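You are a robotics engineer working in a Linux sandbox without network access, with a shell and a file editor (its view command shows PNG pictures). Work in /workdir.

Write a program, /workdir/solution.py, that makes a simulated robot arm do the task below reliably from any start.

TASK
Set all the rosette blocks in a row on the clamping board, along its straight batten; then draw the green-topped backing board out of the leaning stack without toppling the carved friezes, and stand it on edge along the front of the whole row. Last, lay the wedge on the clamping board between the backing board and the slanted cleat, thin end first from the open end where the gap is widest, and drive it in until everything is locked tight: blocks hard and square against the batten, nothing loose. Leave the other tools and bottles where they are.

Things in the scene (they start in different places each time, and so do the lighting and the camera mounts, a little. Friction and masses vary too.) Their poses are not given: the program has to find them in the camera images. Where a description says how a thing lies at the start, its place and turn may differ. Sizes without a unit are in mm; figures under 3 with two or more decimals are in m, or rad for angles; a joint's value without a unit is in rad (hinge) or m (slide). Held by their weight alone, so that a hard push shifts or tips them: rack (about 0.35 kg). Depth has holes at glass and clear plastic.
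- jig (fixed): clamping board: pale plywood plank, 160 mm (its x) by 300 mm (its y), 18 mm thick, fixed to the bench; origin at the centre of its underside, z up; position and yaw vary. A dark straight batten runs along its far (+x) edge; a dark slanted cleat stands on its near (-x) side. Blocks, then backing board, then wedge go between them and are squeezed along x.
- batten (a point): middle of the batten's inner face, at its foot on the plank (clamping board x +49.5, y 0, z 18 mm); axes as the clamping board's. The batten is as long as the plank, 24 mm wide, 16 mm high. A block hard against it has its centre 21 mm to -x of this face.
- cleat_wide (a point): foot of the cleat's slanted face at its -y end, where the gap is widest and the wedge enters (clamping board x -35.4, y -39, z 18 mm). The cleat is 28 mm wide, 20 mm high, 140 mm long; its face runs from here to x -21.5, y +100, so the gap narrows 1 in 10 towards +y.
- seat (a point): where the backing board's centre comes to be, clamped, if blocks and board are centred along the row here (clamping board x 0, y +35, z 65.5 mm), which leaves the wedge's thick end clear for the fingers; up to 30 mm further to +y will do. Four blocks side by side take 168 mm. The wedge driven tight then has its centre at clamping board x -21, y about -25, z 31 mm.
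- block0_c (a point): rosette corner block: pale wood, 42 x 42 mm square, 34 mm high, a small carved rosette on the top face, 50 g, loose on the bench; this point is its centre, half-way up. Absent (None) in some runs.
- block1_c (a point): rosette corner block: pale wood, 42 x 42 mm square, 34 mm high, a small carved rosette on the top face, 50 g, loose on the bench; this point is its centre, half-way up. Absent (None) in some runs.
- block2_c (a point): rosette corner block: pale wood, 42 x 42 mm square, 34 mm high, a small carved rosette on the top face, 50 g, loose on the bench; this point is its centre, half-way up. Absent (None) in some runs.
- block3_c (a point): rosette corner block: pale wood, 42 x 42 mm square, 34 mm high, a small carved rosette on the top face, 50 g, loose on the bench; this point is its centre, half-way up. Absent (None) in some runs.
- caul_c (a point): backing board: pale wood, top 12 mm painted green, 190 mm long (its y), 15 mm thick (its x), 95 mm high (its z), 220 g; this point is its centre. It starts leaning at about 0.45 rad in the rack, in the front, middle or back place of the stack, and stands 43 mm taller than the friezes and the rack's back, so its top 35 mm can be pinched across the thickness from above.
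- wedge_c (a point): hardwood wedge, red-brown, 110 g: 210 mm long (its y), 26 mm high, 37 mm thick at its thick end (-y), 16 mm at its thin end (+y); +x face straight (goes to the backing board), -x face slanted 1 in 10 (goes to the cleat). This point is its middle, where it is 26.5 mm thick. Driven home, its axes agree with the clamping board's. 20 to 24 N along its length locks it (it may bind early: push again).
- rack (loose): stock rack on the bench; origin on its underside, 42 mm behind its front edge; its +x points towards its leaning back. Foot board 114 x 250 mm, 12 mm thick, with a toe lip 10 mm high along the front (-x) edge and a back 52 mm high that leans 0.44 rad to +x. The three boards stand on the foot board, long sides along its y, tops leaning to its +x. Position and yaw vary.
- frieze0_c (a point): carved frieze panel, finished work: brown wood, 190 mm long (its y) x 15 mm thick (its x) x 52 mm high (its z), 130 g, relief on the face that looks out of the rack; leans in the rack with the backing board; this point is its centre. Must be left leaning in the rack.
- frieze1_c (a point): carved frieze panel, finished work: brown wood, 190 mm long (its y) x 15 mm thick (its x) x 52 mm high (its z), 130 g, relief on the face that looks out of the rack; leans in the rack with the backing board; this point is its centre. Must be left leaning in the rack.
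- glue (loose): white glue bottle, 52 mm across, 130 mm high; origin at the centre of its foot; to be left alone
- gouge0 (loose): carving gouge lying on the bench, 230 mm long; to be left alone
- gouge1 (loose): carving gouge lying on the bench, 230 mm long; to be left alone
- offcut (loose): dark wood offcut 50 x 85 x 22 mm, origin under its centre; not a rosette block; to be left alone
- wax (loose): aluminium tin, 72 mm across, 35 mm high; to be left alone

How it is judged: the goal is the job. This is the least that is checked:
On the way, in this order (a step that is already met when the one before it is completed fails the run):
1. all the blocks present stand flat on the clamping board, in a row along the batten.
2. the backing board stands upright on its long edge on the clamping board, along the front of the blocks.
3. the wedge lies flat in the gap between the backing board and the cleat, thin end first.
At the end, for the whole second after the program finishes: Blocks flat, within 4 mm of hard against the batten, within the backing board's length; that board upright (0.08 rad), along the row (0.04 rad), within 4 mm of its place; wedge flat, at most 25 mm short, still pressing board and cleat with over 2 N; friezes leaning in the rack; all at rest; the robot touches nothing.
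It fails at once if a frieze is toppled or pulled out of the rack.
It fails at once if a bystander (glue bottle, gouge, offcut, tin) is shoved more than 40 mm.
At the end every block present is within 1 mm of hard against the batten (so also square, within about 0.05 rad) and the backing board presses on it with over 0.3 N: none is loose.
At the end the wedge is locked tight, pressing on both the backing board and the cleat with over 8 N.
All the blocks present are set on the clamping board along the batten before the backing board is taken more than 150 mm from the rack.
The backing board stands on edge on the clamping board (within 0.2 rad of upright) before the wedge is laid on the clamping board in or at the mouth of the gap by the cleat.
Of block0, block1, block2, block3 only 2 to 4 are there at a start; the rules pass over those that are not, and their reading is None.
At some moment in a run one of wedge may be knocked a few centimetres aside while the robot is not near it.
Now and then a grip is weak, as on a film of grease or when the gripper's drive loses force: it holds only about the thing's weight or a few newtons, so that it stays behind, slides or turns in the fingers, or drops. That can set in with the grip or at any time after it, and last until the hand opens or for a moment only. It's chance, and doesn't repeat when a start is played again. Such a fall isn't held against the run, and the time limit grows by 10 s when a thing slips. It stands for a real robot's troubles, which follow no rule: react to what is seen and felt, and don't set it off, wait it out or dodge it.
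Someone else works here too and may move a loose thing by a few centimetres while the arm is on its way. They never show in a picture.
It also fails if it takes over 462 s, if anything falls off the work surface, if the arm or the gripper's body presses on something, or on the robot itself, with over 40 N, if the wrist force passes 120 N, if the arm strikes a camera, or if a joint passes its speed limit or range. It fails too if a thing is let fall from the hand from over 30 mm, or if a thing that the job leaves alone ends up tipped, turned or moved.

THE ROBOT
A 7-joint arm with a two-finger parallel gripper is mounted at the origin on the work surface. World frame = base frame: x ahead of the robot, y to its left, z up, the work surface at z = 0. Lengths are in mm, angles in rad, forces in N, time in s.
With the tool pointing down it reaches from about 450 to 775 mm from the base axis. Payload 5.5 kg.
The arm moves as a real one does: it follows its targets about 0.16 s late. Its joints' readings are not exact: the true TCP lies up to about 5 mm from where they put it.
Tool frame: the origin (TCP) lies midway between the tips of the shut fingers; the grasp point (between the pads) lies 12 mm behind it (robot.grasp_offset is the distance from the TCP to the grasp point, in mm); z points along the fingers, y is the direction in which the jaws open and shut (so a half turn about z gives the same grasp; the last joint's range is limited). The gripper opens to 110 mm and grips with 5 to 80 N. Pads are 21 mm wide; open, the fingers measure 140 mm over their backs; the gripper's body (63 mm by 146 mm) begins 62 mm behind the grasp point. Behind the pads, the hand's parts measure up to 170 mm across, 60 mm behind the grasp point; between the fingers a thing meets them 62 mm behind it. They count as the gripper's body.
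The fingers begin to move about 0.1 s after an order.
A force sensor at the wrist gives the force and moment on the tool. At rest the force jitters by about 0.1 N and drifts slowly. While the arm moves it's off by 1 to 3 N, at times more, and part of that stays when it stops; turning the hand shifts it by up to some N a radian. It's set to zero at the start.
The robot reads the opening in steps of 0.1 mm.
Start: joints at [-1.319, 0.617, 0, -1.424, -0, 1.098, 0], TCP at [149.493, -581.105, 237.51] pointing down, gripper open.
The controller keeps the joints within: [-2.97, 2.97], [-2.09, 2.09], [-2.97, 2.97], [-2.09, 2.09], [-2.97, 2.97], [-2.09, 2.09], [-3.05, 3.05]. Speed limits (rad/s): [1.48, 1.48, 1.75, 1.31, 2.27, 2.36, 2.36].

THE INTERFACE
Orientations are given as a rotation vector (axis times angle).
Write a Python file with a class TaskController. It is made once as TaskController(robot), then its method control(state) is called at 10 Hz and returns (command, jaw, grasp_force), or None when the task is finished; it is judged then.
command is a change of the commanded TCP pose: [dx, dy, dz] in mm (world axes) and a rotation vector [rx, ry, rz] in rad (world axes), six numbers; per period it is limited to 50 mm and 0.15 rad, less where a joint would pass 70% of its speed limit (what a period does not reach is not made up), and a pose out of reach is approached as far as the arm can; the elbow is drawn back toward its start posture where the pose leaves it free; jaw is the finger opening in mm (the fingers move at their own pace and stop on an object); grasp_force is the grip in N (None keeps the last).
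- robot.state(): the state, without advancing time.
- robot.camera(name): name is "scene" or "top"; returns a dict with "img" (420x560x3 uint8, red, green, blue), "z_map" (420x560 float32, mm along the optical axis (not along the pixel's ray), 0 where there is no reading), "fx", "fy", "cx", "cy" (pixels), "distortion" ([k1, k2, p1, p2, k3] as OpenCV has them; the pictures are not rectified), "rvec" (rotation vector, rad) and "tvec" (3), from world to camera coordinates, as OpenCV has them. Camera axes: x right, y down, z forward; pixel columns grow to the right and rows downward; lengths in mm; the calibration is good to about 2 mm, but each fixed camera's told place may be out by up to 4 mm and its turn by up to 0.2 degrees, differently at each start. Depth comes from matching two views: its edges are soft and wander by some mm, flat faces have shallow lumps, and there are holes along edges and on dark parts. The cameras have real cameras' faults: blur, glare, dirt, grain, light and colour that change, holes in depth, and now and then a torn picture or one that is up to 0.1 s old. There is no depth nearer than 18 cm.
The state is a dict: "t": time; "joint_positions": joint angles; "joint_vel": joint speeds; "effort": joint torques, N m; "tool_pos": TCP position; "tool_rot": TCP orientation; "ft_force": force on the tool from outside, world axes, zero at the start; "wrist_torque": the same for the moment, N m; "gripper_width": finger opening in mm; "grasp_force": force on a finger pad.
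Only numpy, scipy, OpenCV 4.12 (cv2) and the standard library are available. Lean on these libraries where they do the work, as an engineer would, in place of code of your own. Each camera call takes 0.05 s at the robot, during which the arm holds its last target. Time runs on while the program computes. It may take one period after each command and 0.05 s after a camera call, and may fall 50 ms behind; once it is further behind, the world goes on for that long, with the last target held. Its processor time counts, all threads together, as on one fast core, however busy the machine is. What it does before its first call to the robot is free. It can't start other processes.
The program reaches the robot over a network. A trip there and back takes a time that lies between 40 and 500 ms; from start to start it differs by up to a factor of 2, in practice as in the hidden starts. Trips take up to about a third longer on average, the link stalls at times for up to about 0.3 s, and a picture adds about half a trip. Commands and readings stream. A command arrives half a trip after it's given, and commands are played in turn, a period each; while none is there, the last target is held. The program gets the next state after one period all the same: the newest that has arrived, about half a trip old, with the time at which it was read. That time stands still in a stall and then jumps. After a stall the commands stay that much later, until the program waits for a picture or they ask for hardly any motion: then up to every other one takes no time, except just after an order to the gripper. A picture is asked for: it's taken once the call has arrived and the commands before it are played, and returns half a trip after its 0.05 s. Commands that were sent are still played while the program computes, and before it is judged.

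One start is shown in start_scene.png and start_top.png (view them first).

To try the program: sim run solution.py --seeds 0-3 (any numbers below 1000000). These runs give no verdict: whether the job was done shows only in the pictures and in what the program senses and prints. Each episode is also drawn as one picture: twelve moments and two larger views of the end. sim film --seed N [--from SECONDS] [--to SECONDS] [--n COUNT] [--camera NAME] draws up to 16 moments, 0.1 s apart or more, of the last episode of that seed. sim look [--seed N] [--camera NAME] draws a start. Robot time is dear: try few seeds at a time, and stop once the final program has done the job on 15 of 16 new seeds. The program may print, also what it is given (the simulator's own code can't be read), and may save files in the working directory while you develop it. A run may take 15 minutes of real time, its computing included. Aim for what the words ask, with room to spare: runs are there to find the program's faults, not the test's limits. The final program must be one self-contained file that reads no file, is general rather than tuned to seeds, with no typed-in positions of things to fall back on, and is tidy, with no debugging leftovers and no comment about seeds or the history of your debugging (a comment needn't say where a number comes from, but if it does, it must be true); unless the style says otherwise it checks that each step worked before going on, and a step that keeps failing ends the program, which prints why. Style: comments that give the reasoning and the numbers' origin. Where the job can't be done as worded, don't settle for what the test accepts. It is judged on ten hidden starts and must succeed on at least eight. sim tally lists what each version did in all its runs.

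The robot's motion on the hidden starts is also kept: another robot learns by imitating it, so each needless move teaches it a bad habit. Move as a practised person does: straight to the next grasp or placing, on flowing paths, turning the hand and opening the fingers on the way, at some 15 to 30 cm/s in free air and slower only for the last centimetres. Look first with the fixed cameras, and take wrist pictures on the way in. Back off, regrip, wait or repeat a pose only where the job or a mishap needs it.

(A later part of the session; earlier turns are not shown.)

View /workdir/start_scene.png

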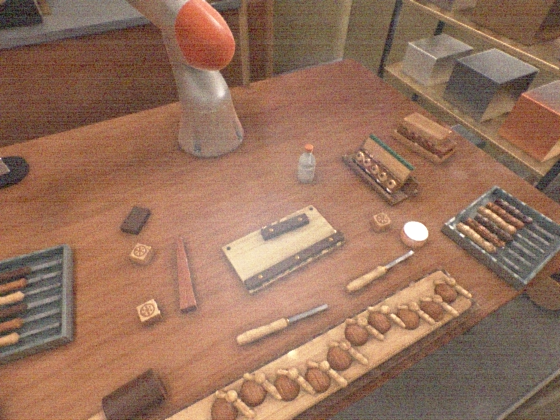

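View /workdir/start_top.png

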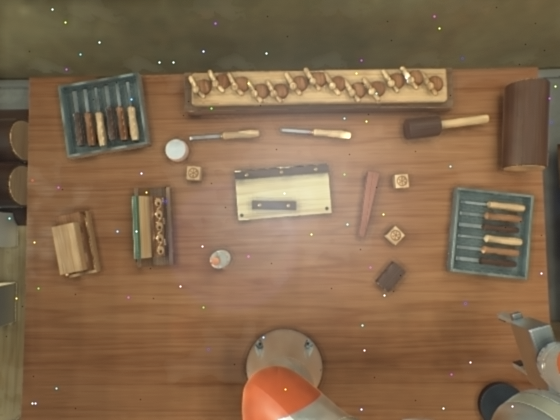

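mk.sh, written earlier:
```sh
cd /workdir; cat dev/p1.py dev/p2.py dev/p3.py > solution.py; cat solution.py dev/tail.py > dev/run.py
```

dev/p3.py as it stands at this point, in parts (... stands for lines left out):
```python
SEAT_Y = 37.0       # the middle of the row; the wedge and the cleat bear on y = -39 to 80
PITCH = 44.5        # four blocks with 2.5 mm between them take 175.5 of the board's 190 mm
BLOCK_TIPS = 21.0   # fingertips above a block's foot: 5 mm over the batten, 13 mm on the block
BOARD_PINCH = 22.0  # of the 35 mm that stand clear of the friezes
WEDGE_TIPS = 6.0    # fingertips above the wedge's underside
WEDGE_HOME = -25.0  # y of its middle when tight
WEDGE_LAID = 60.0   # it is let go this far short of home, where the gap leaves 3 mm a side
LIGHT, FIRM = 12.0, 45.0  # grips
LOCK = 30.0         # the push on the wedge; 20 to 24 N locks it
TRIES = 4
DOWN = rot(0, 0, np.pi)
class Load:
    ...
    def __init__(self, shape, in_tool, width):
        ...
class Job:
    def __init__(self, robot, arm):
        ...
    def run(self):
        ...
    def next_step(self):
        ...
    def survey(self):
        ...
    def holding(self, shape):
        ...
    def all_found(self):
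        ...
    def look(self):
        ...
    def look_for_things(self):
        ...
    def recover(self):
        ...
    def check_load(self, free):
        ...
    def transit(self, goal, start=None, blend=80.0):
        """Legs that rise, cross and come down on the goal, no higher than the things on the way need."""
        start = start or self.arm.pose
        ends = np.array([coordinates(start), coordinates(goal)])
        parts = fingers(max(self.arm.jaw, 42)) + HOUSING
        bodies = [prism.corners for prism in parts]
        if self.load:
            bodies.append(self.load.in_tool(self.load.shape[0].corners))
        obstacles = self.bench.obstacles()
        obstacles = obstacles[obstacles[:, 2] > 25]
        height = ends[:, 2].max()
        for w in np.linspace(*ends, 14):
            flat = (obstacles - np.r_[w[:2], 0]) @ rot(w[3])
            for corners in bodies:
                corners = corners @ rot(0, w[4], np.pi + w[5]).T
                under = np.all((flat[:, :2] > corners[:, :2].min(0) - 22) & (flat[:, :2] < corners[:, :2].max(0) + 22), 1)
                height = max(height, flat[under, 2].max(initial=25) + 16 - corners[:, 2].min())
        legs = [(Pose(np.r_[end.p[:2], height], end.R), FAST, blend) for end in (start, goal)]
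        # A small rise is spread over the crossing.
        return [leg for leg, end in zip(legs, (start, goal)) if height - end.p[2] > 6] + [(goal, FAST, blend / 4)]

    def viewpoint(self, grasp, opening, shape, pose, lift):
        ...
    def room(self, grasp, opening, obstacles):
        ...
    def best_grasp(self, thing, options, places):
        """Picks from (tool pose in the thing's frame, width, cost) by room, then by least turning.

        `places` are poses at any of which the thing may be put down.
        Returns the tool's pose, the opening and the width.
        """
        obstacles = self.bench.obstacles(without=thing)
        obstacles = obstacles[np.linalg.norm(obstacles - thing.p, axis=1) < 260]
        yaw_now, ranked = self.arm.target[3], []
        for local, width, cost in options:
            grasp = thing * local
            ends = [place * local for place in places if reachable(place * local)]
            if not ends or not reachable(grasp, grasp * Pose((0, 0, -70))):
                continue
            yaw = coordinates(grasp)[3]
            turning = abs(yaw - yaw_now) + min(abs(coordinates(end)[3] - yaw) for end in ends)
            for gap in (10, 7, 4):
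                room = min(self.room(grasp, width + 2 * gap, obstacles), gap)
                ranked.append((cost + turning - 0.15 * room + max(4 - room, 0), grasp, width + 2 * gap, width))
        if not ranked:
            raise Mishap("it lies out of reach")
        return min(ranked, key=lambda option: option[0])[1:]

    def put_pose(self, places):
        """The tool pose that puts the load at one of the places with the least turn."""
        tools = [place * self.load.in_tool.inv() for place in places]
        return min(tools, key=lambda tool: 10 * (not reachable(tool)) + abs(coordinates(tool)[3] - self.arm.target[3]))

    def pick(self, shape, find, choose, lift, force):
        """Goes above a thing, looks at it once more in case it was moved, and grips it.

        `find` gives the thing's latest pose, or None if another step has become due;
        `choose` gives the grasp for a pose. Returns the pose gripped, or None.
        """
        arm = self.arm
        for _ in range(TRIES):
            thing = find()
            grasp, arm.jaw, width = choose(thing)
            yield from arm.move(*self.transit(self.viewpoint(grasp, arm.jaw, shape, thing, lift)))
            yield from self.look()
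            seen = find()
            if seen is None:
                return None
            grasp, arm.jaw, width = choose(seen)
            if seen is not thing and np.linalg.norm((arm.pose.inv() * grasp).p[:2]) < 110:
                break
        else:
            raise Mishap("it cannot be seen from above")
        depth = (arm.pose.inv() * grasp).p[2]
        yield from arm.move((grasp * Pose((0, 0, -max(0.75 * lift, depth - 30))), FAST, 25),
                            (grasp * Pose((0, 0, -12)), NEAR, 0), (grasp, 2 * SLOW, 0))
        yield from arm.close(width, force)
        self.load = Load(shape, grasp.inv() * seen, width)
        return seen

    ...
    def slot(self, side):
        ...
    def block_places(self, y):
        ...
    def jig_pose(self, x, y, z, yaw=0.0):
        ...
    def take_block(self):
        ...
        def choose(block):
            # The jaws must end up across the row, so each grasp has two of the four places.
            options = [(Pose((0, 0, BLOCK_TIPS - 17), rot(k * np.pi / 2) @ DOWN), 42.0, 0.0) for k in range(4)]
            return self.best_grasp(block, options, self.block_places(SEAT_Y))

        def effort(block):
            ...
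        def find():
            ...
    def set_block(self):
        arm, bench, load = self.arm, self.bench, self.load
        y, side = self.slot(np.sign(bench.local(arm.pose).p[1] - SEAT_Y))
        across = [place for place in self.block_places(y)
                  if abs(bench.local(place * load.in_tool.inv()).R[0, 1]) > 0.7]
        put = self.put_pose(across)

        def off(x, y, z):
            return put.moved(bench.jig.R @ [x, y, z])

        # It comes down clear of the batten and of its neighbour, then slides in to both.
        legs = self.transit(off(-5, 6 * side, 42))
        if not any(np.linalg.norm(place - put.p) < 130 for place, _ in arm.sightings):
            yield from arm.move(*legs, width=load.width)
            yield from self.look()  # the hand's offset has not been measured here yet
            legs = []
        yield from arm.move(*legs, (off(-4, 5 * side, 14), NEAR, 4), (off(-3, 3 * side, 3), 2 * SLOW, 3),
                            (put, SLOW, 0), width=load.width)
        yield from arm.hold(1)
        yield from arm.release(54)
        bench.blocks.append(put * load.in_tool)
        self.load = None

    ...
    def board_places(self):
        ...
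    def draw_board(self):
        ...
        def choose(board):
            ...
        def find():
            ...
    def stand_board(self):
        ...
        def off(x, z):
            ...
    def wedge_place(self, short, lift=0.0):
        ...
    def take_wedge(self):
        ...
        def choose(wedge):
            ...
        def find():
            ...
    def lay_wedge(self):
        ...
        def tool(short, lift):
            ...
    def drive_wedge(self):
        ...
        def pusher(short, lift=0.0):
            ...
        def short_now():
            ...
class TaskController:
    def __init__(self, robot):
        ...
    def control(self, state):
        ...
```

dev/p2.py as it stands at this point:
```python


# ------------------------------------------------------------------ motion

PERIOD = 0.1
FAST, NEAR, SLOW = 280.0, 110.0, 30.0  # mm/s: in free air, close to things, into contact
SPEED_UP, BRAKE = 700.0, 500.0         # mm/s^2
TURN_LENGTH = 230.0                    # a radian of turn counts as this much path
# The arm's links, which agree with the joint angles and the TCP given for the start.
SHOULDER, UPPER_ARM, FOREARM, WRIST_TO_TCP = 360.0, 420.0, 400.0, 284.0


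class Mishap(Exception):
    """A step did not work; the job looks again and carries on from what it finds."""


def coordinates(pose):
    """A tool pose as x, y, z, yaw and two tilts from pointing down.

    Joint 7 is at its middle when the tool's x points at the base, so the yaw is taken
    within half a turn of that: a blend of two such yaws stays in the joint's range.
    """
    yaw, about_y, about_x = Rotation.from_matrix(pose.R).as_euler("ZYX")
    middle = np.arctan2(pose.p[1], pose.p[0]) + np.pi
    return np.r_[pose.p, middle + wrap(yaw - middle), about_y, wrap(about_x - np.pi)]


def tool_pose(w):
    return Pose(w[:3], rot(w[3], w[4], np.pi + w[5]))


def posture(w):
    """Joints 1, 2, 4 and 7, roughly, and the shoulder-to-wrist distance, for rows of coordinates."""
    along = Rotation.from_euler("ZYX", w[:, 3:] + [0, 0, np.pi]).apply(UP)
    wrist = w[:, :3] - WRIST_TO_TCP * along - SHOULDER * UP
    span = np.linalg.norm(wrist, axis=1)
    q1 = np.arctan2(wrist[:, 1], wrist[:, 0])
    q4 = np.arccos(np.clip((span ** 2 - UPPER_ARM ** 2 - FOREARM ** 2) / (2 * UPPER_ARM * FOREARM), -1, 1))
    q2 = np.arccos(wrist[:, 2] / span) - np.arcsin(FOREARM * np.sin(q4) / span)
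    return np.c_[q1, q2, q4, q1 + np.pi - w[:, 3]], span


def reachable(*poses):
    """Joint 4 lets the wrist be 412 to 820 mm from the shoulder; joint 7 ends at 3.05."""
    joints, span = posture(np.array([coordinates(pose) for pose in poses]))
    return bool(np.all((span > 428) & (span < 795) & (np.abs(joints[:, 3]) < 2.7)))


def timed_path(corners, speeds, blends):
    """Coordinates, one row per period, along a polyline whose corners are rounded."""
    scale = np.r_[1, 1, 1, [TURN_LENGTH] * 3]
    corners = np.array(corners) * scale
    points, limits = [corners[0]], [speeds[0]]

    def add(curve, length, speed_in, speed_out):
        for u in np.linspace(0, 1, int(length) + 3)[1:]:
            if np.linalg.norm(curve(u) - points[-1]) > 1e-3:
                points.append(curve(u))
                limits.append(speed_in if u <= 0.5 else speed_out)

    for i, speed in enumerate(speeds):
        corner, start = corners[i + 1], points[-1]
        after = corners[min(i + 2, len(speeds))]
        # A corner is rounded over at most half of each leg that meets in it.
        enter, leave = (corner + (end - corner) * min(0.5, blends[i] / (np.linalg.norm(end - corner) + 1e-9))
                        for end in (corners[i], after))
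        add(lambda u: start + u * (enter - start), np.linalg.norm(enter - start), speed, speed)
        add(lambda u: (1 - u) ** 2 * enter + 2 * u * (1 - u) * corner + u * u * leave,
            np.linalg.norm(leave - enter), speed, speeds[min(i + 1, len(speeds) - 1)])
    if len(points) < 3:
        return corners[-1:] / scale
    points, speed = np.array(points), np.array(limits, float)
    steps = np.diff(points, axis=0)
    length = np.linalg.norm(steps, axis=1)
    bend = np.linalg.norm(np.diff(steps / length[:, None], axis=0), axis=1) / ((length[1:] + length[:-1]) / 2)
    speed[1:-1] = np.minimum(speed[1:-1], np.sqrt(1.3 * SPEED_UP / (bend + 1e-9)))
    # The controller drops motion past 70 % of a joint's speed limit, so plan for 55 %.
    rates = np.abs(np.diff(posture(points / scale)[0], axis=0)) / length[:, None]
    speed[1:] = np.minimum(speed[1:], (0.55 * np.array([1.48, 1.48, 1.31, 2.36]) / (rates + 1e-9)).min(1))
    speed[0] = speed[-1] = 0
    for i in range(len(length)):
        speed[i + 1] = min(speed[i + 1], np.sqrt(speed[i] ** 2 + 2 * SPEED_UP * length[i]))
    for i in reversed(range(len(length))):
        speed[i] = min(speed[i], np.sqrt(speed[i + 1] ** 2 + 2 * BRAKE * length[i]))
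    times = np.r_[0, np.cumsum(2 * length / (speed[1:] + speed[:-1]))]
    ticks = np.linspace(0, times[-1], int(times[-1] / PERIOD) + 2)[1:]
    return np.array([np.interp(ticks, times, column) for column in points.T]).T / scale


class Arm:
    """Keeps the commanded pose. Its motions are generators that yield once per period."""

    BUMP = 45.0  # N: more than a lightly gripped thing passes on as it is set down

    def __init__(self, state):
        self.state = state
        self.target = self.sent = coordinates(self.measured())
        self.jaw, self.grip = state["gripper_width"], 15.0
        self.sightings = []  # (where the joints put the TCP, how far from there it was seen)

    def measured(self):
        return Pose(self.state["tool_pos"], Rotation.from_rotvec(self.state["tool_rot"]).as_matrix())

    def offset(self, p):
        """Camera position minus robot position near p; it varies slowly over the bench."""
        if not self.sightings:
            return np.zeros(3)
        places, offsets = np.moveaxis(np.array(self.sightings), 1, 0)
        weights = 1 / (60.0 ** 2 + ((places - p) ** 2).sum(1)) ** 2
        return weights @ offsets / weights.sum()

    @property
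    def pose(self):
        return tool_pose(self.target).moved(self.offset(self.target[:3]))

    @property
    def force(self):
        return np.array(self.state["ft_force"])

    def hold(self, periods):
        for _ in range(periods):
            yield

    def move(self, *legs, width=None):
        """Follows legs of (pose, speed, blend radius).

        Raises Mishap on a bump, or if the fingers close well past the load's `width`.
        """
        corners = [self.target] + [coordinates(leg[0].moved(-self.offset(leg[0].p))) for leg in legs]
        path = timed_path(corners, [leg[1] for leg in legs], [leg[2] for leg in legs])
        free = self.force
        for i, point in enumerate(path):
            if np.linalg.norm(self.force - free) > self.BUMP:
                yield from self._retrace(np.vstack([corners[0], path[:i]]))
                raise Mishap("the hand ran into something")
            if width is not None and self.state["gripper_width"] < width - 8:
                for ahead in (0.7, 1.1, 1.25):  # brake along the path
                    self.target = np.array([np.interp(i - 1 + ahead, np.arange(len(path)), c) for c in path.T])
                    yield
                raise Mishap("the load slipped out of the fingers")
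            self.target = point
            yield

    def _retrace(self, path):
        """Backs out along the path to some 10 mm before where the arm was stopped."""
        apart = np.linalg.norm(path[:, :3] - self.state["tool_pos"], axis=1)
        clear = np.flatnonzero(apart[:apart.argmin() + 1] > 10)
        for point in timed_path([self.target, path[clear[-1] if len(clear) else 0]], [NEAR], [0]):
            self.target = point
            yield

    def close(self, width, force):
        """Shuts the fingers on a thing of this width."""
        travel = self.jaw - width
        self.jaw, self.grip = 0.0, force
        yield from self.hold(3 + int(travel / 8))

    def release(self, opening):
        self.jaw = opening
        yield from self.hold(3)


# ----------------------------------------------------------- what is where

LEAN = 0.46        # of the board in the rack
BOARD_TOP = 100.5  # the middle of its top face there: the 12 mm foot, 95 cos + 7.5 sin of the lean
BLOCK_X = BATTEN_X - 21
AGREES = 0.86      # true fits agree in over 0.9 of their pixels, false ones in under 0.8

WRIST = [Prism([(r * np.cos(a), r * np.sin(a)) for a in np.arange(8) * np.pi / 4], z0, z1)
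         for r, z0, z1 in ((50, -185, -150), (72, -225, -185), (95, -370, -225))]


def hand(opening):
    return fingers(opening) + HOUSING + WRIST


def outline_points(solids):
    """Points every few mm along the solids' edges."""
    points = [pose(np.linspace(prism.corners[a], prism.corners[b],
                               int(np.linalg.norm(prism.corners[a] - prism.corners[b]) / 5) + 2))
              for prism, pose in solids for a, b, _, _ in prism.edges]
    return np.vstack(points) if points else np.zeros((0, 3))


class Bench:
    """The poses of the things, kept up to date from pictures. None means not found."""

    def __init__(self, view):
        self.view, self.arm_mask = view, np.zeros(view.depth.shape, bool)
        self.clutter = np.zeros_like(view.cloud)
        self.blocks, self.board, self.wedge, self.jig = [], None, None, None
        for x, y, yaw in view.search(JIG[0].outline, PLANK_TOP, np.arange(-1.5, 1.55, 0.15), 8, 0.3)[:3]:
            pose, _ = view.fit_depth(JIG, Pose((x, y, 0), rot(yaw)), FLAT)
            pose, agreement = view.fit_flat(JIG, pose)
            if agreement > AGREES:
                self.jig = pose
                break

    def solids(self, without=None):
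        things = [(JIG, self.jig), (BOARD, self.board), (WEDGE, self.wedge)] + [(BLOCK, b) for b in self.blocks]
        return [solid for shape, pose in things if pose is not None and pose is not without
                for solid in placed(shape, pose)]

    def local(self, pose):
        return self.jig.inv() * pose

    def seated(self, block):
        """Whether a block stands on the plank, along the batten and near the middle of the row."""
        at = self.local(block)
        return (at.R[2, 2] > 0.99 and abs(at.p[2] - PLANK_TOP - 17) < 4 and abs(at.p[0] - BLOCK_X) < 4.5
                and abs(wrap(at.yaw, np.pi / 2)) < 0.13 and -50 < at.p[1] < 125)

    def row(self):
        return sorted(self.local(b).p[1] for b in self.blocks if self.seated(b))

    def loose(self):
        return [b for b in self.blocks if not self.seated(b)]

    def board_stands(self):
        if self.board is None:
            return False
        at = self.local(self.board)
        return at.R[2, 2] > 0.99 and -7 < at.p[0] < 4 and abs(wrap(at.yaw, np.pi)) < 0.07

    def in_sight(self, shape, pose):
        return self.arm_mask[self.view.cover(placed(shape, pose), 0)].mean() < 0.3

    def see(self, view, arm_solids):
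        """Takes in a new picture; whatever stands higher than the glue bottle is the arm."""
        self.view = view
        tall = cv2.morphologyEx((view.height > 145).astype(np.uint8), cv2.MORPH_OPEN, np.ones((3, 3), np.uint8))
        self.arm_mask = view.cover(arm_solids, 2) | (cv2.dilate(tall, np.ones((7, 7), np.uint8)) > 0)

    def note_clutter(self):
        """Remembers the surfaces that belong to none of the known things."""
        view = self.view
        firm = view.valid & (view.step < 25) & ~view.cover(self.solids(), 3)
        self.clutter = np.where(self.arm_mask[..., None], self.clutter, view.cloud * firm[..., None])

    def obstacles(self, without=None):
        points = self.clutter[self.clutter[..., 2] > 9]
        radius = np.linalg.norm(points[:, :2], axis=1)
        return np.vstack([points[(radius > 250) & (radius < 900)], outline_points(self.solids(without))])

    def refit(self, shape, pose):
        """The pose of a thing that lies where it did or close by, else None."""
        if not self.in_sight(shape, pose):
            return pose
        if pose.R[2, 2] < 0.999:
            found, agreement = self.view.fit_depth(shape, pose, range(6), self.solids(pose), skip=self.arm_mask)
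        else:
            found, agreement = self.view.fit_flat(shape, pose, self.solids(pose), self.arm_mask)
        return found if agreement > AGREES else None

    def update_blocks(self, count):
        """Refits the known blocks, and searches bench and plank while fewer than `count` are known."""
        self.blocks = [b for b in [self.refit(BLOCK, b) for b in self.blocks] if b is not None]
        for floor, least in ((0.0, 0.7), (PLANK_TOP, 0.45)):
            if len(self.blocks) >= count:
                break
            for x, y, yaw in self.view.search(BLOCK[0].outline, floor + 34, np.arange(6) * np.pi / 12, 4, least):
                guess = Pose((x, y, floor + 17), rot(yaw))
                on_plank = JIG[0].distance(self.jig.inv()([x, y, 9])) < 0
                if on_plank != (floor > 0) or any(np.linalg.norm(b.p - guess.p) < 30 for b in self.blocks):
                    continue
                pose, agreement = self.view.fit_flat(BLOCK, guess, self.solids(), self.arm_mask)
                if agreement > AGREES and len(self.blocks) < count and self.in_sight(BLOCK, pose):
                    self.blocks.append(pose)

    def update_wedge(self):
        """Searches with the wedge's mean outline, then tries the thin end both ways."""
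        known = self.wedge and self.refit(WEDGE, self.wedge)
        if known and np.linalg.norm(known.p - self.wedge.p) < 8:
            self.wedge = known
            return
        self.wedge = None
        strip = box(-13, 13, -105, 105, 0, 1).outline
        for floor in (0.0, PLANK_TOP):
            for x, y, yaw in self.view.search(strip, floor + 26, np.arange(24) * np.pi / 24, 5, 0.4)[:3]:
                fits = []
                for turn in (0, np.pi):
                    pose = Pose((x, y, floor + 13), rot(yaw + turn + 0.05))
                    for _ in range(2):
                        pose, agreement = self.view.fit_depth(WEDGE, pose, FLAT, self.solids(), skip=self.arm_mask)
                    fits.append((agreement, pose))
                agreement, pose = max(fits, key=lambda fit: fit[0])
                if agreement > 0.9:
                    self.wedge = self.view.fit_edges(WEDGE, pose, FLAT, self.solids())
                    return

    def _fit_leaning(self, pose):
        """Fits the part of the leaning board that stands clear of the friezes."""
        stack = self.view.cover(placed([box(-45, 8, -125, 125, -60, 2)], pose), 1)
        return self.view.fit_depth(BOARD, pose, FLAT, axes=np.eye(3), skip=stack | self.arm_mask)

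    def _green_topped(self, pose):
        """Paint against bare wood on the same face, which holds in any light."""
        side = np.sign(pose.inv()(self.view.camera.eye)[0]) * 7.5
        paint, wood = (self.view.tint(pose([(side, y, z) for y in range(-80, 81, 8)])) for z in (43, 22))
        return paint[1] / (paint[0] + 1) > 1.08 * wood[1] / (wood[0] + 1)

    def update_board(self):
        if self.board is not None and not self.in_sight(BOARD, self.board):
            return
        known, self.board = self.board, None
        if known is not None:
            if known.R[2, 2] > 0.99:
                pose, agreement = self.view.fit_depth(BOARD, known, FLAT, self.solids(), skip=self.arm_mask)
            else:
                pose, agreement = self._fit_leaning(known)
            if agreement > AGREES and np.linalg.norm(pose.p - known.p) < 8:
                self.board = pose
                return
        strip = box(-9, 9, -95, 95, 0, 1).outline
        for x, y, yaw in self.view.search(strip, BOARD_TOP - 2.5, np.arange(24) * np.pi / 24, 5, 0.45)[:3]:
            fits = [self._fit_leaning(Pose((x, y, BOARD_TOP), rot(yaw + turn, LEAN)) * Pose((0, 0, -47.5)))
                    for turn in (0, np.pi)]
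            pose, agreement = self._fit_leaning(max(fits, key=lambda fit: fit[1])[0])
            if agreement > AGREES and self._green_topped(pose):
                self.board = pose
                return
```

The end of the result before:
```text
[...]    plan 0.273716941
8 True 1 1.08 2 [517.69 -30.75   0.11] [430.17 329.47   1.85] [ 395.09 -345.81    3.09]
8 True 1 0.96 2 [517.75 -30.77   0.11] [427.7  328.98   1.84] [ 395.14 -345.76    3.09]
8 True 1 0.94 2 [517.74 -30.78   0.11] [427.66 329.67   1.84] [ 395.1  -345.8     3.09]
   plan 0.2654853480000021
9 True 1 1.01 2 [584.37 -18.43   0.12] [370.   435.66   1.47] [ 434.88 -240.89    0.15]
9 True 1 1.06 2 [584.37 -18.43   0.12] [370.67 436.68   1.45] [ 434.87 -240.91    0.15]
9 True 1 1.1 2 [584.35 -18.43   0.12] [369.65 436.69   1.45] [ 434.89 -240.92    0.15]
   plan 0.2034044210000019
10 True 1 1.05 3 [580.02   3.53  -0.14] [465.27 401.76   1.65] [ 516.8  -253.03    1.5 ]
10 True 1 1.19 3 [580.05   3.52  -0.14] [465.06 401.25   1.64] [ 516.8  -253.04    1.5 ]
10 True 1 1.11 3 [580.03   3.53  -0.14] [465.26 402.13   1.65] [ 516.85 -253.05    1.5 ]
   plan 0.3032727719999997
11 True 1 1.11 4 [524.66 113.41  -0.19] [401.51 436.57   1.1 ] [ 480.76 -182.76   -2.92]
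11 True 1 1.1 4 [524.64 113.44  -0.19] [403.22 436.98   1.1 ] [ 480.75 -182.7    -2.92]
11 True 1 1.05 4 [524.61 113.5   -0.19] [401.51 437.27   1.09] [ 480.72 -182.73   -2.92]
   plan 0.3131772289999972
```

```bash
cd /workdir; python3 - <<'E'
s=open('dev/p3.py').read()
s=s.replace("ends = [place * local for place in places if reachable(place * local)]","ends = [end for end in self.across_row(places, local) if reachable(end)]")
s=s.replace('''    def put_pose(self, places):''','''    def across_row(self, places, tool_in_thing):
        """The tool's poses for those of a thing's places that leave the jaws across the row."""
        tools = [place * tool_in_thing for place in places]
        return [tool for tool in tools if abs(self.bench.local(tool).R[0, 1]) > 0.7]

    def put_pose(self, places):''')
s=s.replace("tools = [place * self.load.in_tool.inv() for place in places]","tools = self.across_row(places, self.load.in_tool.inv())")
s=s.replace('''        across = [place for place in self.block_places(y)
                  if abs(bench.local(place * load.in_tool.inv()).R[0, 1]) > 0.7]
        put = self.put_pose(across)''','''        put = self.put_pose(self.block_places(y))''')
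s=s.replace("            # The jaws must end up across the row, so each grasp has two of the four places.\n","")
open('dev/p3.py','w').write(s)
E
sh dev/mk.sh; sim run dev/run.py --seeds 0
```

```text
seed 0: ran (56.34 s, 2.48 s of it while the program computed)
  peaks (forces smoothed over 0.04 s; joint_speed as a share of its limit): {'wrist_N': 18.19, 'joint_speed': 0.54}; upsets: ['wedge knocked at 41.9 s']
  printed:
    4.4 look#1 n 1 off [-1.45  1.5  -3.68] row [] loose 4 board True wedge True
    9.8 look#2 n 2 off [-2.13  1.76 -4.27] row [] loose 3 board True wedge True
    14.5 look#3 n 3 off [-1.81  2.65 -4.33] row [array([28.23, 58.05, -0.01])] loose 3 board True wedge True
    22.7 look#4 n 4 off [-1.02  1.47 -4.29] row [array([28.43, 56.48, -0.09]), array([28.61, 13.09, -0.  ])] loose 2 board True wedge True
    30.6 look#5 n 5 off [-3.14  1.33 -4.76] row [array([28.31, 56.62, -0.05]), array([28.75, 14.3 , -0.04]), array([ 28.66, -33.1 ,   0.02])] loose 1 board True wedge True
    38.9 look#6 n 6 off [-1.16  0.56 -5.72] row [array([28.38, 55.49, -0.08]), array([28.68, 14.07, -0.08]), array([ 28.88, -33.1 ,   0.03])] loose 0 board False wedge True
    42.8 look#7 n 7 off [-1.37  1.89 -3.49] row [array([28.33, 56.57, -0.04]), array([28.52, 13.8 , -0.02]), array([ 28.46, -32.94,   0.02])] loose 0 board False wedge True
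    42.8 s, look for things: a block, the backing board or the wedge cannot be found
    44.7 look#8 n 8 off [-1.43  1.54 -3.35] row [array([28.48, 56.53, -0.07]), array([28.25, 14.06, -0.08]), array([ 28.7 , -33.02,   0.02])] loose 0 board False wedge True
    47.0 look#9 n 9 off [-1.63  1.22 -2.73] row [array([28.14, 56.94, -0.05]), array([28.54, 13.67, -0.02]), array([ 28.56, -33.27,   0.01])] loose 0 board False wedge True
    47.0 s, look for things: a block, the backing board or the wedge cannot be found
    48.8 look#10 n 10 off [-1.69  1.63 -2.59] row [array([28.34, 56.64, -0.05]), array([28.77, 14.17, -0.04]), array([ 28.56, -33.23,   0.02])] loose 0 board False wedge True
    50.7 look#11 n 11 off [-1.47  2.68 -2.6 ] row [array([28.2 , 56.25, -0.09]), array([28.65, 14.11, -0.05]), array([ 28.51, -33.07,   0.03])] loose 0 board False wedge True
    50.7 s, look for things: a block, the backing board or the wedge cannot be found
    52.6 look#12 n 12 off [-1.05  2.59 -2.82] row [array([28.15, 56.24, -0.05]), array([28.6 , 14.3 , -0.06]), array([ 28.62, -33.  ,   0.02])] loose 0 board False wedge True
    54.6 look#13 n 13 off [-1.81  1.49 -2.47] row [array([28.38, 56.47, -0.09]), array([28.67, 14.03, -0.05]), array([ 28.86, -33.13,   0.04])] loose 0 board False wedge True
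    54.6 s, look for things: a block, the backing board or the wedge cannot be found
    Giving up: 'look for things' failed 4 times.
    /workdir/exp/r_556_3.pkl
seed 0 drawn, picture: /workdir/pics/film_14_0.png
1 run
```

View /workdir/pics/film_14_0.png

```bash
cd /workdir; cat > dev/show.py <<'E'
import sys,pickle,numpy as np,cv2
log,pics,jp,jR=pickle.load(open(sys.argv[1],'rb'))
idx=[int(a) for a in sys.argv[2].split(',')]
x0,x1,y0,y1=[int(a) for a in sys.argv[3].split(',')] if len(sys.argv)>3 else (110,460,90,340)
n=min(len(idx),3 if len(idx)>4 else 2); S=1900/n/(x1-x0)
ims=[cv2.resize(pics[i][1]['img'][y0:y1,x0:x1,::-1],None,fx=S,fy=S,interpolation=cv2.INTER_CUBIC) for i in idx]
while len(ims)%n: ims.append(ims[0]*0)
cv2.imwrite('/workdir/pics/a.png',np.vstack([np.hstack(ims[i:i+n]) for i in range(0,len(ims),n)]))
E
cat > dev/log.py <<'E'
import sys,pickle,numpy as np
np.set_printoptions(precision=1,suppress=True,linewidth=200,floatmode='fixed')
log,pics,jp,jR=pickle.load(open(sys.argv[1],'rb'))
for nm,st,tg,jaw,grip,ct in log:
    if float(sys.argv[2])<=st['t']<=float(sys.argv[3]): print('%.1f'%st['t'],nm,(tg[:3]-jp)@jR,(st['tool_pos']-jp)@jR,'F',st['ft_force']@jR,'jaw %.0f %.1f g%.0f'%(jaw,st['gripper_width'],st['grasp_force']),'%.2f'%ct if ct>.05 else '')
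E
python3 dev/show.py exp/r_556_3.pkl 1,2,3,5,6,7; python3 dev/log.py exp/r_556_3.pkl 4 13.5
```

View /workdir/pics/a.png

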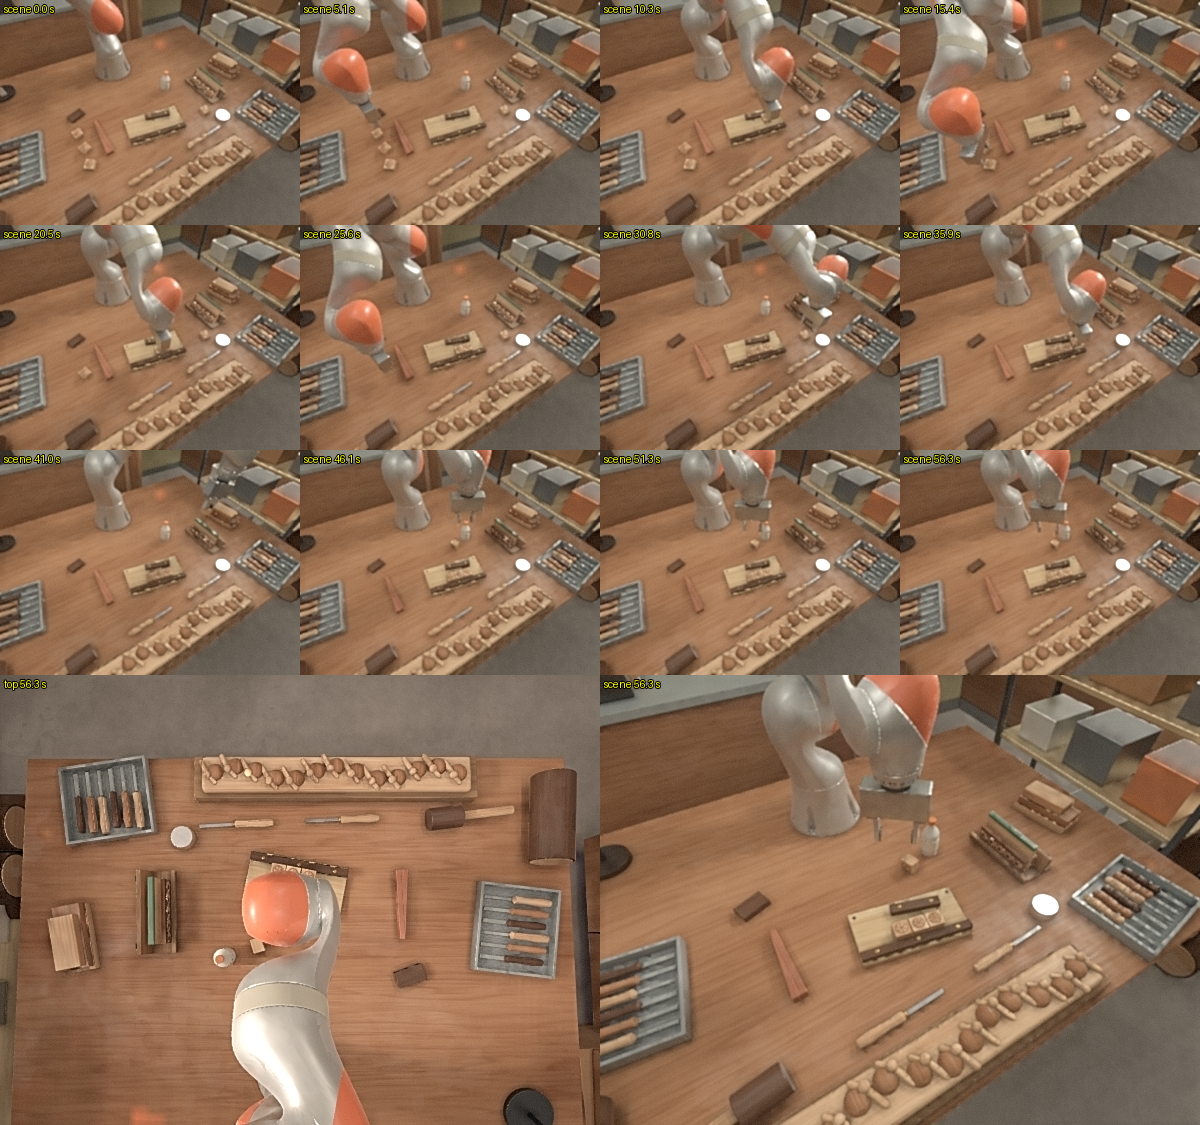

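```text
4.6 take_block [ -81.9 -383.7  101.2] [ -87.9 -379.7  111.0] F [0.5 0.2 0.1] jaw 62 62.0 g0 
4.7 take_block [ -75.2 -388.1   89.2] [ -87.9 -379.7  111.0] F [ 0.7  0.1 -0.0] jaw 62 62.0 g0 
4.8 take_block [ -71.5 -390.6   77.9] [ -87.9 -379.7  111.0] F [ 0.7  0.3 -0.0] jaw 62 62.0 g0 
4.9 take_block [ -69.9 -391.6   67.8] [ -87.9 -379.7  111.0] F [ 0.7  0.3 -0.1] jaw 62 62.0 g0 
5.0 take_block [ -69.5 -391.9   57.6] [ -87.9 -379.7  111.0] F [0.6 0.2 0.0] jaw 62 62.0 g0 
5.1 take_block [ -69.5 -391.9   47.3] [ -87.9 -379.7  111.0] F [0.4 0.1 0.3] jaw 62 62.0 g0 
5.2 take_block [ -69.5 -391.9   38.1] [ -87.8 -379.8  110.8] F [ 0.0 -0.0 -0.0] jaw 62 62.0 g0 
5.3 take_block [ -69.5 -391.9   32.3] [ -86.7 -380.4  109.3] F [0.3 0.0 1.2] jaw 62 62.0 g0 
5.4 take_block [ -69.5 -391.9   26.9] [ -83.0 -383.0  102.9] F [0.0 0.3 0.5] jaw 62 62.0 g0 
5.5 take_block [ -69.5 -391.9   24.7] [ -81.9 -383.6  101.3] F [-0.5  0.4  1.5] jaw 62 62.0 g0 
5.6 take_block [ -69.5 -391.9   24.7] [ -77.8 -386.4   93.8] F [ 0.4 -0.7  1.3] jaw 0 62.0 g0 
5.7 take_block [ -69.5 -391.9   24.7] [ -72.8 -389.7   80.2] F [ 1.1 -0.4  0.4] jaw 0 62.0 g0 
5.8 take_block [ -69.5 -391.9   24.7] [ -70.6 -391.2   69.0] F [ 1.5 -0.1  0.3] jaw 0 62.0 g0 
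5.9 take_block [ -69.5 -391.9   24.7] [ -69.8 -391.7   58.7] F [ 1.3 -0.5  0.3] jaw 0 62.0 g0 
6.0 take_block [ -69.5 -391.9   24.7] [ -69.6 -391.9   48.8] F [0.9 0.5 0.3] jaw 0 62.0 g0 
6.1 set_block [ -69.5 -391.9   28.1] [ -69.6 -391.9   40.8] F [ 0.9  0.6 -0.1] jaw 0 62.0 g0 0.15
6.1 set_block [ -69.5 -391.9   38.4] [ -69.6 -391.9   39.0] F [ 0.6  0.2 -0.3] jaw 0 62.0 g0 
6.2 set_block [ -69.5 -391.9   54.0] [ -69.6 -391.9   32.5] F [ 0.5 -0.9 -0.3] jaw 0 62.0 g0 
6.4 set_block [ -68.7 -388.2   66.4] [ -69.6 -391.9   25.7] F [ 0.5 -0.1 -0.6] jaw 0 50.5 g0 
6.5 set_block [ -66.0 -375.3   76.1] [ -69.6 -391.9   25.4] F [-0.6  0.9  9.8] jaw 0 42.0 g12 
6.6 set_block [ -61.3 -353.5   82.1] [ -69.5 -391.9   25.1] F [-2.9  1.3 14.6] jaw 0 42.0 g12 
6.7 set_block [ -55.6 -326.9   84.5] [ -69.5 -392.0   25.0] F [-3.4  1.8 16.6] jaw 0 42.0 g12 
6.8 set_block [ -49.9 -300.2   84.7] [ -69.5 -392.0   25.0] F [-3.4  2.0 17.0] jaw 0 42.0 g12 
6.8 set_block [ -44.1 -273.4   84.7] [ -69.5 -392.0   25.0] F [-3.1  1.9 15.7] jaw 0 42.0 g12 
6.9 set_block [ -38.4 -246.7   84.7] [ -69.6 -391.9   25.8] F [ 0.4 -0.0 -1.2] jaw 0 42.0 g12 
7.1 set_block [ -32.7 -219.9   84.7] [ -69.6 -391.8   43.7] F [ 0.4 -0.1  0.2] jaw 0 42.0 g12 
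7.2 set_block [ -26.9 -193.2   84.7] [ -69.1 -390.0   56.4] F [ 0.6 -1.2 -0.9] jaw 0 42.0 g12 
7.3 set_block [ -21.2 -166.5   84.7] [ -68.9 -389.2   58.4] F [-0.1 -1.2 -0.6] jaw 0 42.0 g12 
7.4 set_block [ -15.4 -139.7   84.7] [ -66.9 -380.7   69.3] F [ 0.7 -2.3  0.7] jaw 0 42.0 g12 
7.5 set_block [  -9.7 -113.0   84.7] [ -59.5 -347.7   81.0] F [ 0.8 -0.2 -0.1] jaw 0 42.0 g12 
7.6 set_block [ -4.0 -86.3  84.7] [ -54.5 -324.8   83.4] F [ 0.4 -0.5 -1.4] jaw 0 42.0 g12 
7.7 set_block [  1.8 -59.5  84.7] [ -48.8 -298.6   84.3] F [ 0.2  0.4 -1.2] jaw 0 42.0 g12 
7.8 set_block [  7.5 -32.8  84.7] [ -45.5 -283.1   84.5] F [ 1.8  0.7 -0.8] jaw 0 42.0 g12 
7.9 set_block [13.0 -7.1 84.7] [ -39.8 -256.5   84.6] F [1.6 0.7 0.6] jaw 0 42.0 g12 
8.0 set_block [17.6 14.2 84.7] [ -32.6 -223.1   84.7] F [ 1.6 -0.6 -1.0] jaw 0 42.0 g12 
8.1 set_block [21.1 30.8 84.7] [ -26.3 -193.3   84.7] F [ 0.9 -0.6  0.1] jaw 0 42.0 g12 
8.2 set_block [23.7 42.6 84.7] [ -20.7 -167.2   84.7] F [1.4 0.0 0.4] jaw 0 42.0 g12 
8.3 set_block [25.2 49.7 84.7] [ -14.0 -136.3   84.7] F [ 1.9 -1.4  0.8] jaw 0 42.0 g12 
8.4 set_block [25.7 52.1 84.7] [ -10.2 -118.5   84.7] F [ 2.5 -1.0 -0.1] jaw 0 42.0 g12 
8.5 set_block [25.7 52.1 84.7] [ -5.4 -96.3  84.7] F [ 1.9 -0.2  0.3] jaw 0 42.0 g12 
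8.6 set_block [25.7 52.1 84.7] [  1.8 -62.9  84.7] F [ 3.3 -2.1 -1.4] jaw 0 42.0 g12 
8.7 set_block [25.7 52.1 84.7] [  7.5 -36.5  84.7] F [ 3.3 -0.8  0.9] jaw 0 42.0 g12 
8.8 set_block [25.9 52.2 81.7] [ 11.9 -15.5  84.7] F [ 3.7  0.5 -1.1] jaw 0 42.0 g12 0.28
9.9 set_block [26.4 52.4 72.9] [25.7 52.1 84.7] F [ 3.2 -0.9 -0.7] jaw 0 42.0 g12 
10.0 set_block [27.1 52.8 62.9] [25.7 52.1 84.7] F [ 3.4 -0.9 -0.7] jaw 0 42.0 g12 
10.1 set_block [27.6 53.3 55.9] [25.7 52.1 84.7] F [ 3.6 -1.0 -0.6] jaw 0 42.0 g12 
10.2 set_block [28.1 54.2 50.4] [25.7 52.1 84.7] F [ 3.3 -1.0 -0.6] jaw 0 42.0 g12 
10.3 set_block [28.9 55.4 46.2] [25.7 52.1 84.7] F [ 3.2 -0.9 -0.5] jaw 0 42.0 g12 
10.4 set_block [30.4 56.9 44.3] [25.7 52.1 84.7] F [ 3.4 -1.1 -0.7] jaw 0 42.0 g12 
10.5 set_block [31.4 57.9 43.3] [25.7 52.1 84.6] F [ 3.5 -0.9 -0.3] jaw 0 42.0 g12 
10.6 set_block [31.4 57.9 43.3] [25.7 52.1 84.5] F [ 3.3 -1.2 -0.1] jaw 0 42.0 g12 
10.7 set_block [31.4 57.9 43.3] [25.9 52.2 82.5] F [ 3.9 -1.1  1.2] jaw 54 42.0 g12 
10.8 set_block [31.4 57.9 43.3] [26.6 52.5 72.1] F [ 3.4 -1.7 -0.4] jaw 54 42.0 g12 
10.9 set_block [31.4 57.9 43.3] [27.1 52.9 63.2] F [ 3.7 -1.4 -1.3] jaw 54 42.0 g12 
11.0 take_block [31.4 57.9 46.7] [27.6 53.4 56.3] F [ 3.6 -1.3 -0.6] jaw 62 42.0 g12 0.30
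11.1 take_block [31.4 57.9 56.7] [28.1 54.2 51.6] F [ 2.9 -1.5 -1.0] jaw 62 42.0 g12 
11.2 take_block [31.4 57.9 70.5] [29.1 55.6 47.0] F [ 3.0 -0.3 -0.8] jaw 62 42.0 g12 
11.3 take_block [32.2 52.9 80.8] [30.2 56.8 44.8] F [-1.0 -1.2  0.8] jaw 62 42.0 g12 
11.4 take_block [34.4 38.5 88.8] [30.5 57.4 43.6] F [-5.4 -3.1  7.9] jaw 62 41.9 g12 
11.5 take_block [37.8 16.0 93.4] [31.2 57.8 43.4] F [ 3.4 -0.8 -0.2] jaw 62 50.2 g0 
11.6 take_block [ 41.8 -10.5  95.1] [31.4 57.9 43.3] F [ 3.2 -0.8  0.3] jaw 62 53.4 g0 
11.7 take_block [ 45.9 -37.0  95.1] [31.4 57.9 43.3] F [ 3.2 -0.6  0.2] jaw 62 53.9 g0 
11.8 take_block [ 49.9 -63.6  95.1] [31.4 57.9 43.4] F [ 3.4 -1.0 -0.5] jaw 62 53.9 g0 
11.8 take_block [ 54.0 -90.1  95.1] [31.3 57.9 45.0] F [ 3.1 -1.1 -1.1] jaw 62 60.1 g0 
12.0 take_block [  58.0 -116.7   95.0] [31.3 57.9 56.5] F [ 3.3 -1.3 -1.8] jaw 62 61.9 g0 
12.1 take_block [  62.0 -143.2   95.0] [31.9 55.7 71.4] F [ 3.6  0.8 -0.2] jaw 62 62.0 g0 
12.2 take_block [  66.1 -169.8   95.0] [33.0 48.9 80.3] F [2.9 1.5 0.9] jaw 62 62.0 g0 
12.3 take_block [  70.1 -196.3   94.9] [35.4 33.9 87.7] F [3.3 1.5 1.4] jaw 62 62.0 g0 
12.4 take_block [  74.2 -222.9   94.9] [38.2 16.4 91.6] F [1.9 1.5 0.5] jaw 62 62.0 g0 
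12.5 take_block [  78.2 -249.4   94.9] [42.1 -8.2 94.0] F [ 3.0  1.0 -0.0] jaw 62 62.0 g0 
12.6 take_block [  82.2 -276.0   94.8] [ 45.0 -27.6  94.7] F [3.3 0.0 0.1] jaw 62 62.0 g0 
12.7 take_block [  86.1 -301.3   94.8] [ 49.1 -53.9  95.0] F [ 3.6 -1.6 -0.1] jaw 62 62.0 g0 
12.8 take_block [  89.3 -322.3   94.8] [ 53.4 -82.6  95.1] F [ 3.3 -0.8 -0.0] jaw 62 62.0 g0 
12.9 take_block [  91.7 -338.5   94.7] [  56.1 -100.2   95.1] F [ 3.8 -1.3 -0.2] jaw 62 62.0 g0 
12.9 take_block [  93.5 -350.1   94.7] [  59.5 -122.3   95.0] F [ 4.5 -2.2  0.8] jaw 62 62.0 g0 
13.1 take_block [  94.6 -357.1   94.7] [  65.9 -164.3   95.0] F [ 4.7 -0.5 -0.2] jaw 62 62.0 g0 
13.2 take_block [  94.9 -359.4   94.7] [  71.3 -199.7   94.9] F [ 4.7 -1.2 -0.8] jaw 62 62.0 g0 
13.3 take_block [  94.9 -359.4   94.7] [  75.3 -226.2   94.9] F [ 6.0 -1.8  0.1] jaw 62 62.0 g0 
13.4 take_block [  94.9 -359.4   94.7] [  78.4 -246.2   94.9] F [ 5.8 -0.8  0.2] jaw 62 62.0 g0
```

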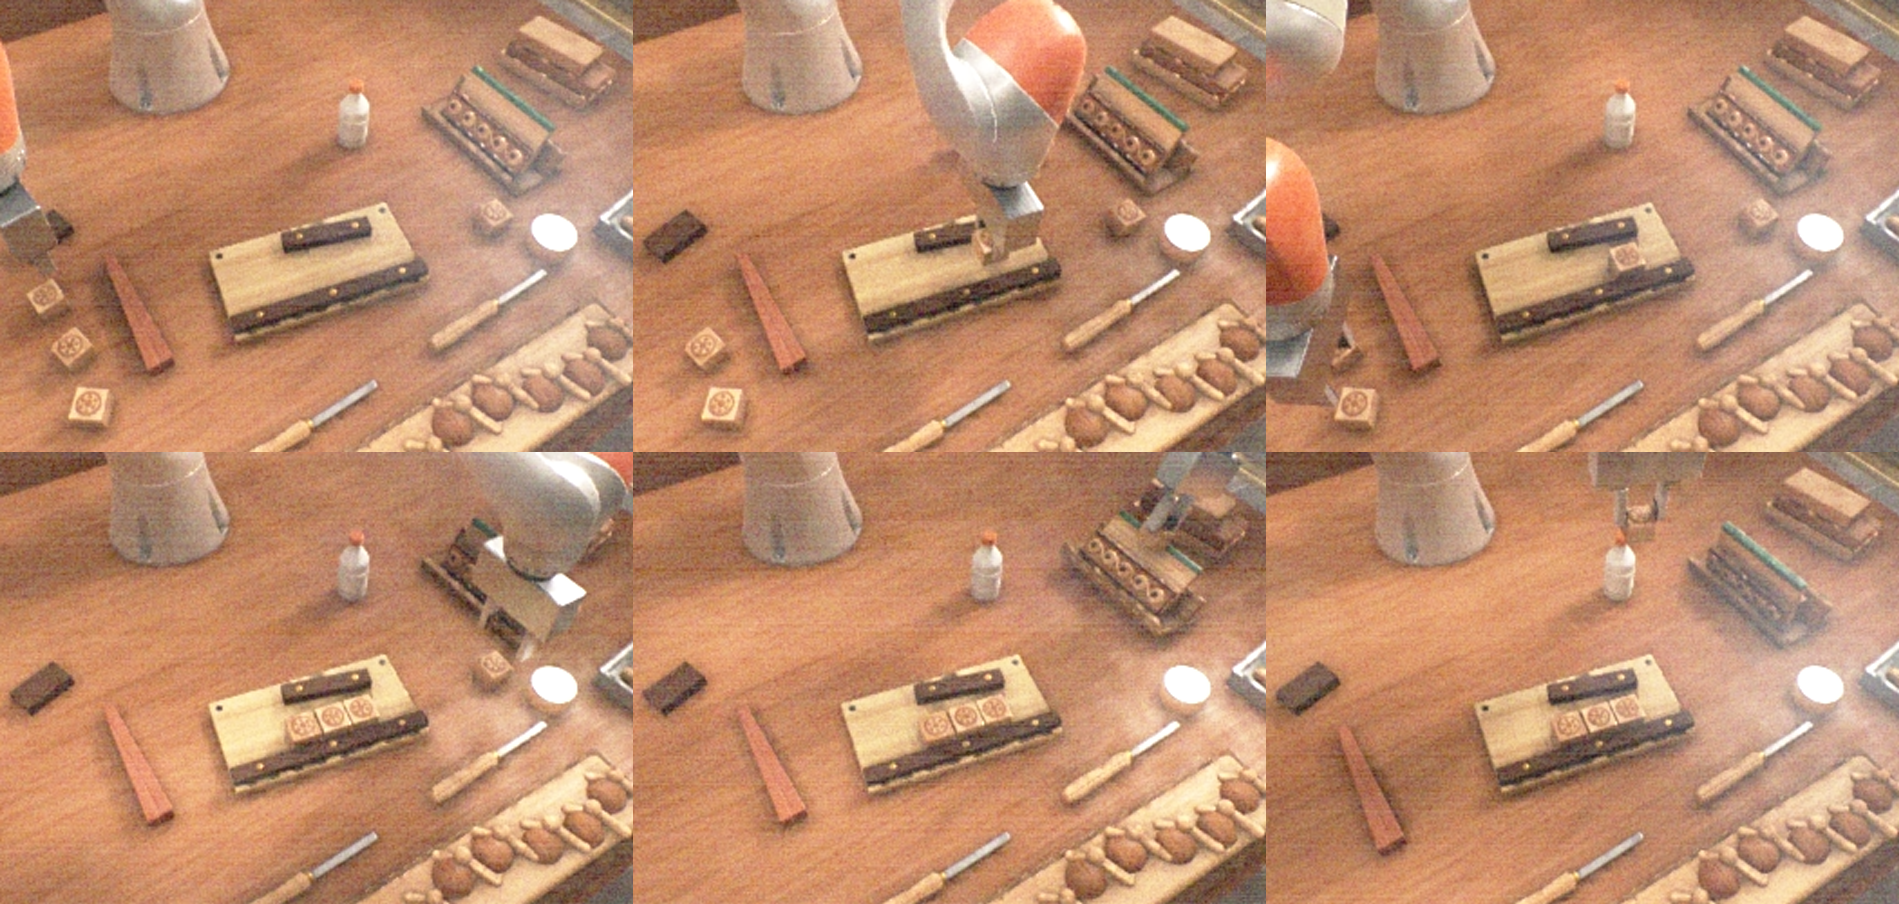

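```bash
cd /workdir; python3 - <<'E'
s=open('dev/p2.py').read()
s=s.replace('''    def move(self, *legs, width=None):
        """Follows legs of (pose, speed, blend radius).
''','''    def move(self, *legs, width=None, opening=None):
        """Follows legs of (pose, speed, blend radius), changing to `opening` once clear of the start.
''')
s=s.replace('''            self.target = point
            yield

    def _retrace''','''            if opening is not None and (np.linalg.norm(point[:3] - corners[0][:3]) > 90 or i >= len(path) - 2):
                self.jaw = opening
            self.target = point
            yield

    def _retrace''')
a=s.index('    def close('); b=s.index('# ----------------------------------------------------------- what')
s=s[:a]+'''    def work_fingers(self, opening, force=None):
        """Lets the arm catch up with its target, then gives the fingers time for a short stroke."""
        yield from self.hold(2)
        self.jaw, self.grip = opening, force or self.grip
        yield from self.hold(3)


'''+s[b:]
s=s.replace("np.pi / 2)) < 0.13","np.pi / 2)) < 0.18")
open('dev/p2.py','w').write(s)
s=open('dev/p3.py').read()
s=s.replace('''            grasp, arm.jaw, width = choose(thing)
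            yield from arm.move(*self.transit(self.viewpoint(grasp, arm.jaw, shape, thing, lift)))''','''            grasp, opening, width = choose(thing)
            yield from arm.move(*self.transit(self.viewpoint(grasp, opening, shape, thing, lift)), opening=opening)''')
s=s.replace("arm.close(width, force)","arm.work_fingers(0, force)")
import re
s=re.sub(r"        yield from arm.hold\(\d\)\n        yield from arm.release\(","        yield from arm.work_fingers(",s)
s=s.replace("fingers(max(self.arm.jaw, 42))","fingers(62)")
open('dev/p3.py','w').write(s)
E
sh dev/mk.sh; sim run dev/run.py --seeds 0
```

```text
seed 0: ran (81.41 s, 1.25 s of it while the program computed)
  peaks (forces smoothed over 0.04 s; joint_speed as a share of its limit): {'wrist_N': 28.83, 'joint_speed': 0.54}; upsets: ['wedge knocked at 41.9 s']
  printed:
    4.3 look#1 n 1 off [-1.23  1.46 -3.27] row [] loose 4 board True wedge True
    9.7 look#2 n 2 off [-2.47  1.1  -4.17] row [] loose 3 board True wedge True
    14.6 look#3 n 3 off [-1.82  2.94 -4.26] row [array([28.05, 58.76,  0.  ])] loose 3 board True wedge True
    22.6 look#4 n 4 off [-1.25  2.63 -3.78] row [array([28.2 , 58.53, -0.01]), array([28.32, 15.04, -0.  ])] loose 2 board True wedge True
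    30.6 look#5 n 5 off [-2.89  1.04 -4.7 ] row [array([28.29, 57.1 , -0.07]), array([28.48, 15.86, -0.07]), array([ 28.84, -30.61,   0.02])] loose 1 board True wedge True
    39.1 look#6 n 6 off [-3.15  0.8  -6.59] row [array([28.67, 58.41, -0.05]), array([28.37, 15.54, -0.06]), array([ 28.38, -30.45,   0.03]), array([ 29.32, 100.11,   0.04])] loose 0 board True wedge True
    45.6 look#7 n 7 off [-0.84  3.32 -4.31] row [array([28.55, 56.35, -0.06]), array([28.41, 14.94, -0.04]), array([ 28.87, -30.37,  -0.01]), array([28.68, 99.93,  0.01])] loose 0 board False wedge True
       in hand [-0.    3.35 -0.  ] [-0.01  0.   -0.  ]
    51.1 look#8 n 8 off [-1.43  1.66 -1.97] row [array([28.55, 56.35, -0.06]), array([28.41, 14.94, -0.04]), array([ 28.87, -30.37,  -0.01]), array([28.68, 99.93,  0.01])] loose 0 board [-1.41 33.83 65.5  -3.12] wedge True
    54.2 s, lay wedge: the load slipped out of the fingers
    56.0 look#9 n 9 off [-1.49  2.2  -3.95] row [array([28.55, 56.35, -0.06]), array([28.41, 14.94, -0.04]), array([ 28.87, -30.37,  -0.01]), array([28.68, 99.93,  0.01])] loose 0 board [-2.11 34.07 65.5  -3.12] wedge True
    58.7 look#10 n 10 off [-1.56  1.05 -2.3 ] row [array([28.55, 56.35, -0.06]), array([28.41, 14.94, -0.04]), array([ 28.87, -30.37,  -0.01]), array([28.68, 99.93,  0.01])] loose 0 board [-1.86 34.64 65.5  -3.12] wedge True
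    63.9 look#11 n 11 off [-0.95  1.98 -3.12] row [array([28.55, 56.35, -0.06]), array([28.41, 14.94, -0.04]), array([ 28.87, -30.37,  -0.01]), array([28.68, 99.93,  0.01])] loose 0 board [-2.15 34.13 65.5  -3.12] wedge False
       in hand [ 0.01 -1.09  0.36] [-0.    0.08 -0.  ]
    push 28.747263889034627 -0.5880683814972332
    79.8 look#12 n 12 off [-0.44  2.03 -3.6 ] row [array([28.55, 56.35, -0.06]), array([28.41, 14.94, -0.04]), array([ 28.87, -30.37,  -0.01]), array([28.68, 99.93,  0.01])] loose 0 board [-0.31 33.48 65.5  -3.13] wedge False
    The row is clamped.
    /workdir/exp/r_556_3.pkl
seed 0 drawn, picture: /workdir/pics/film_15_0.png
1 run
```

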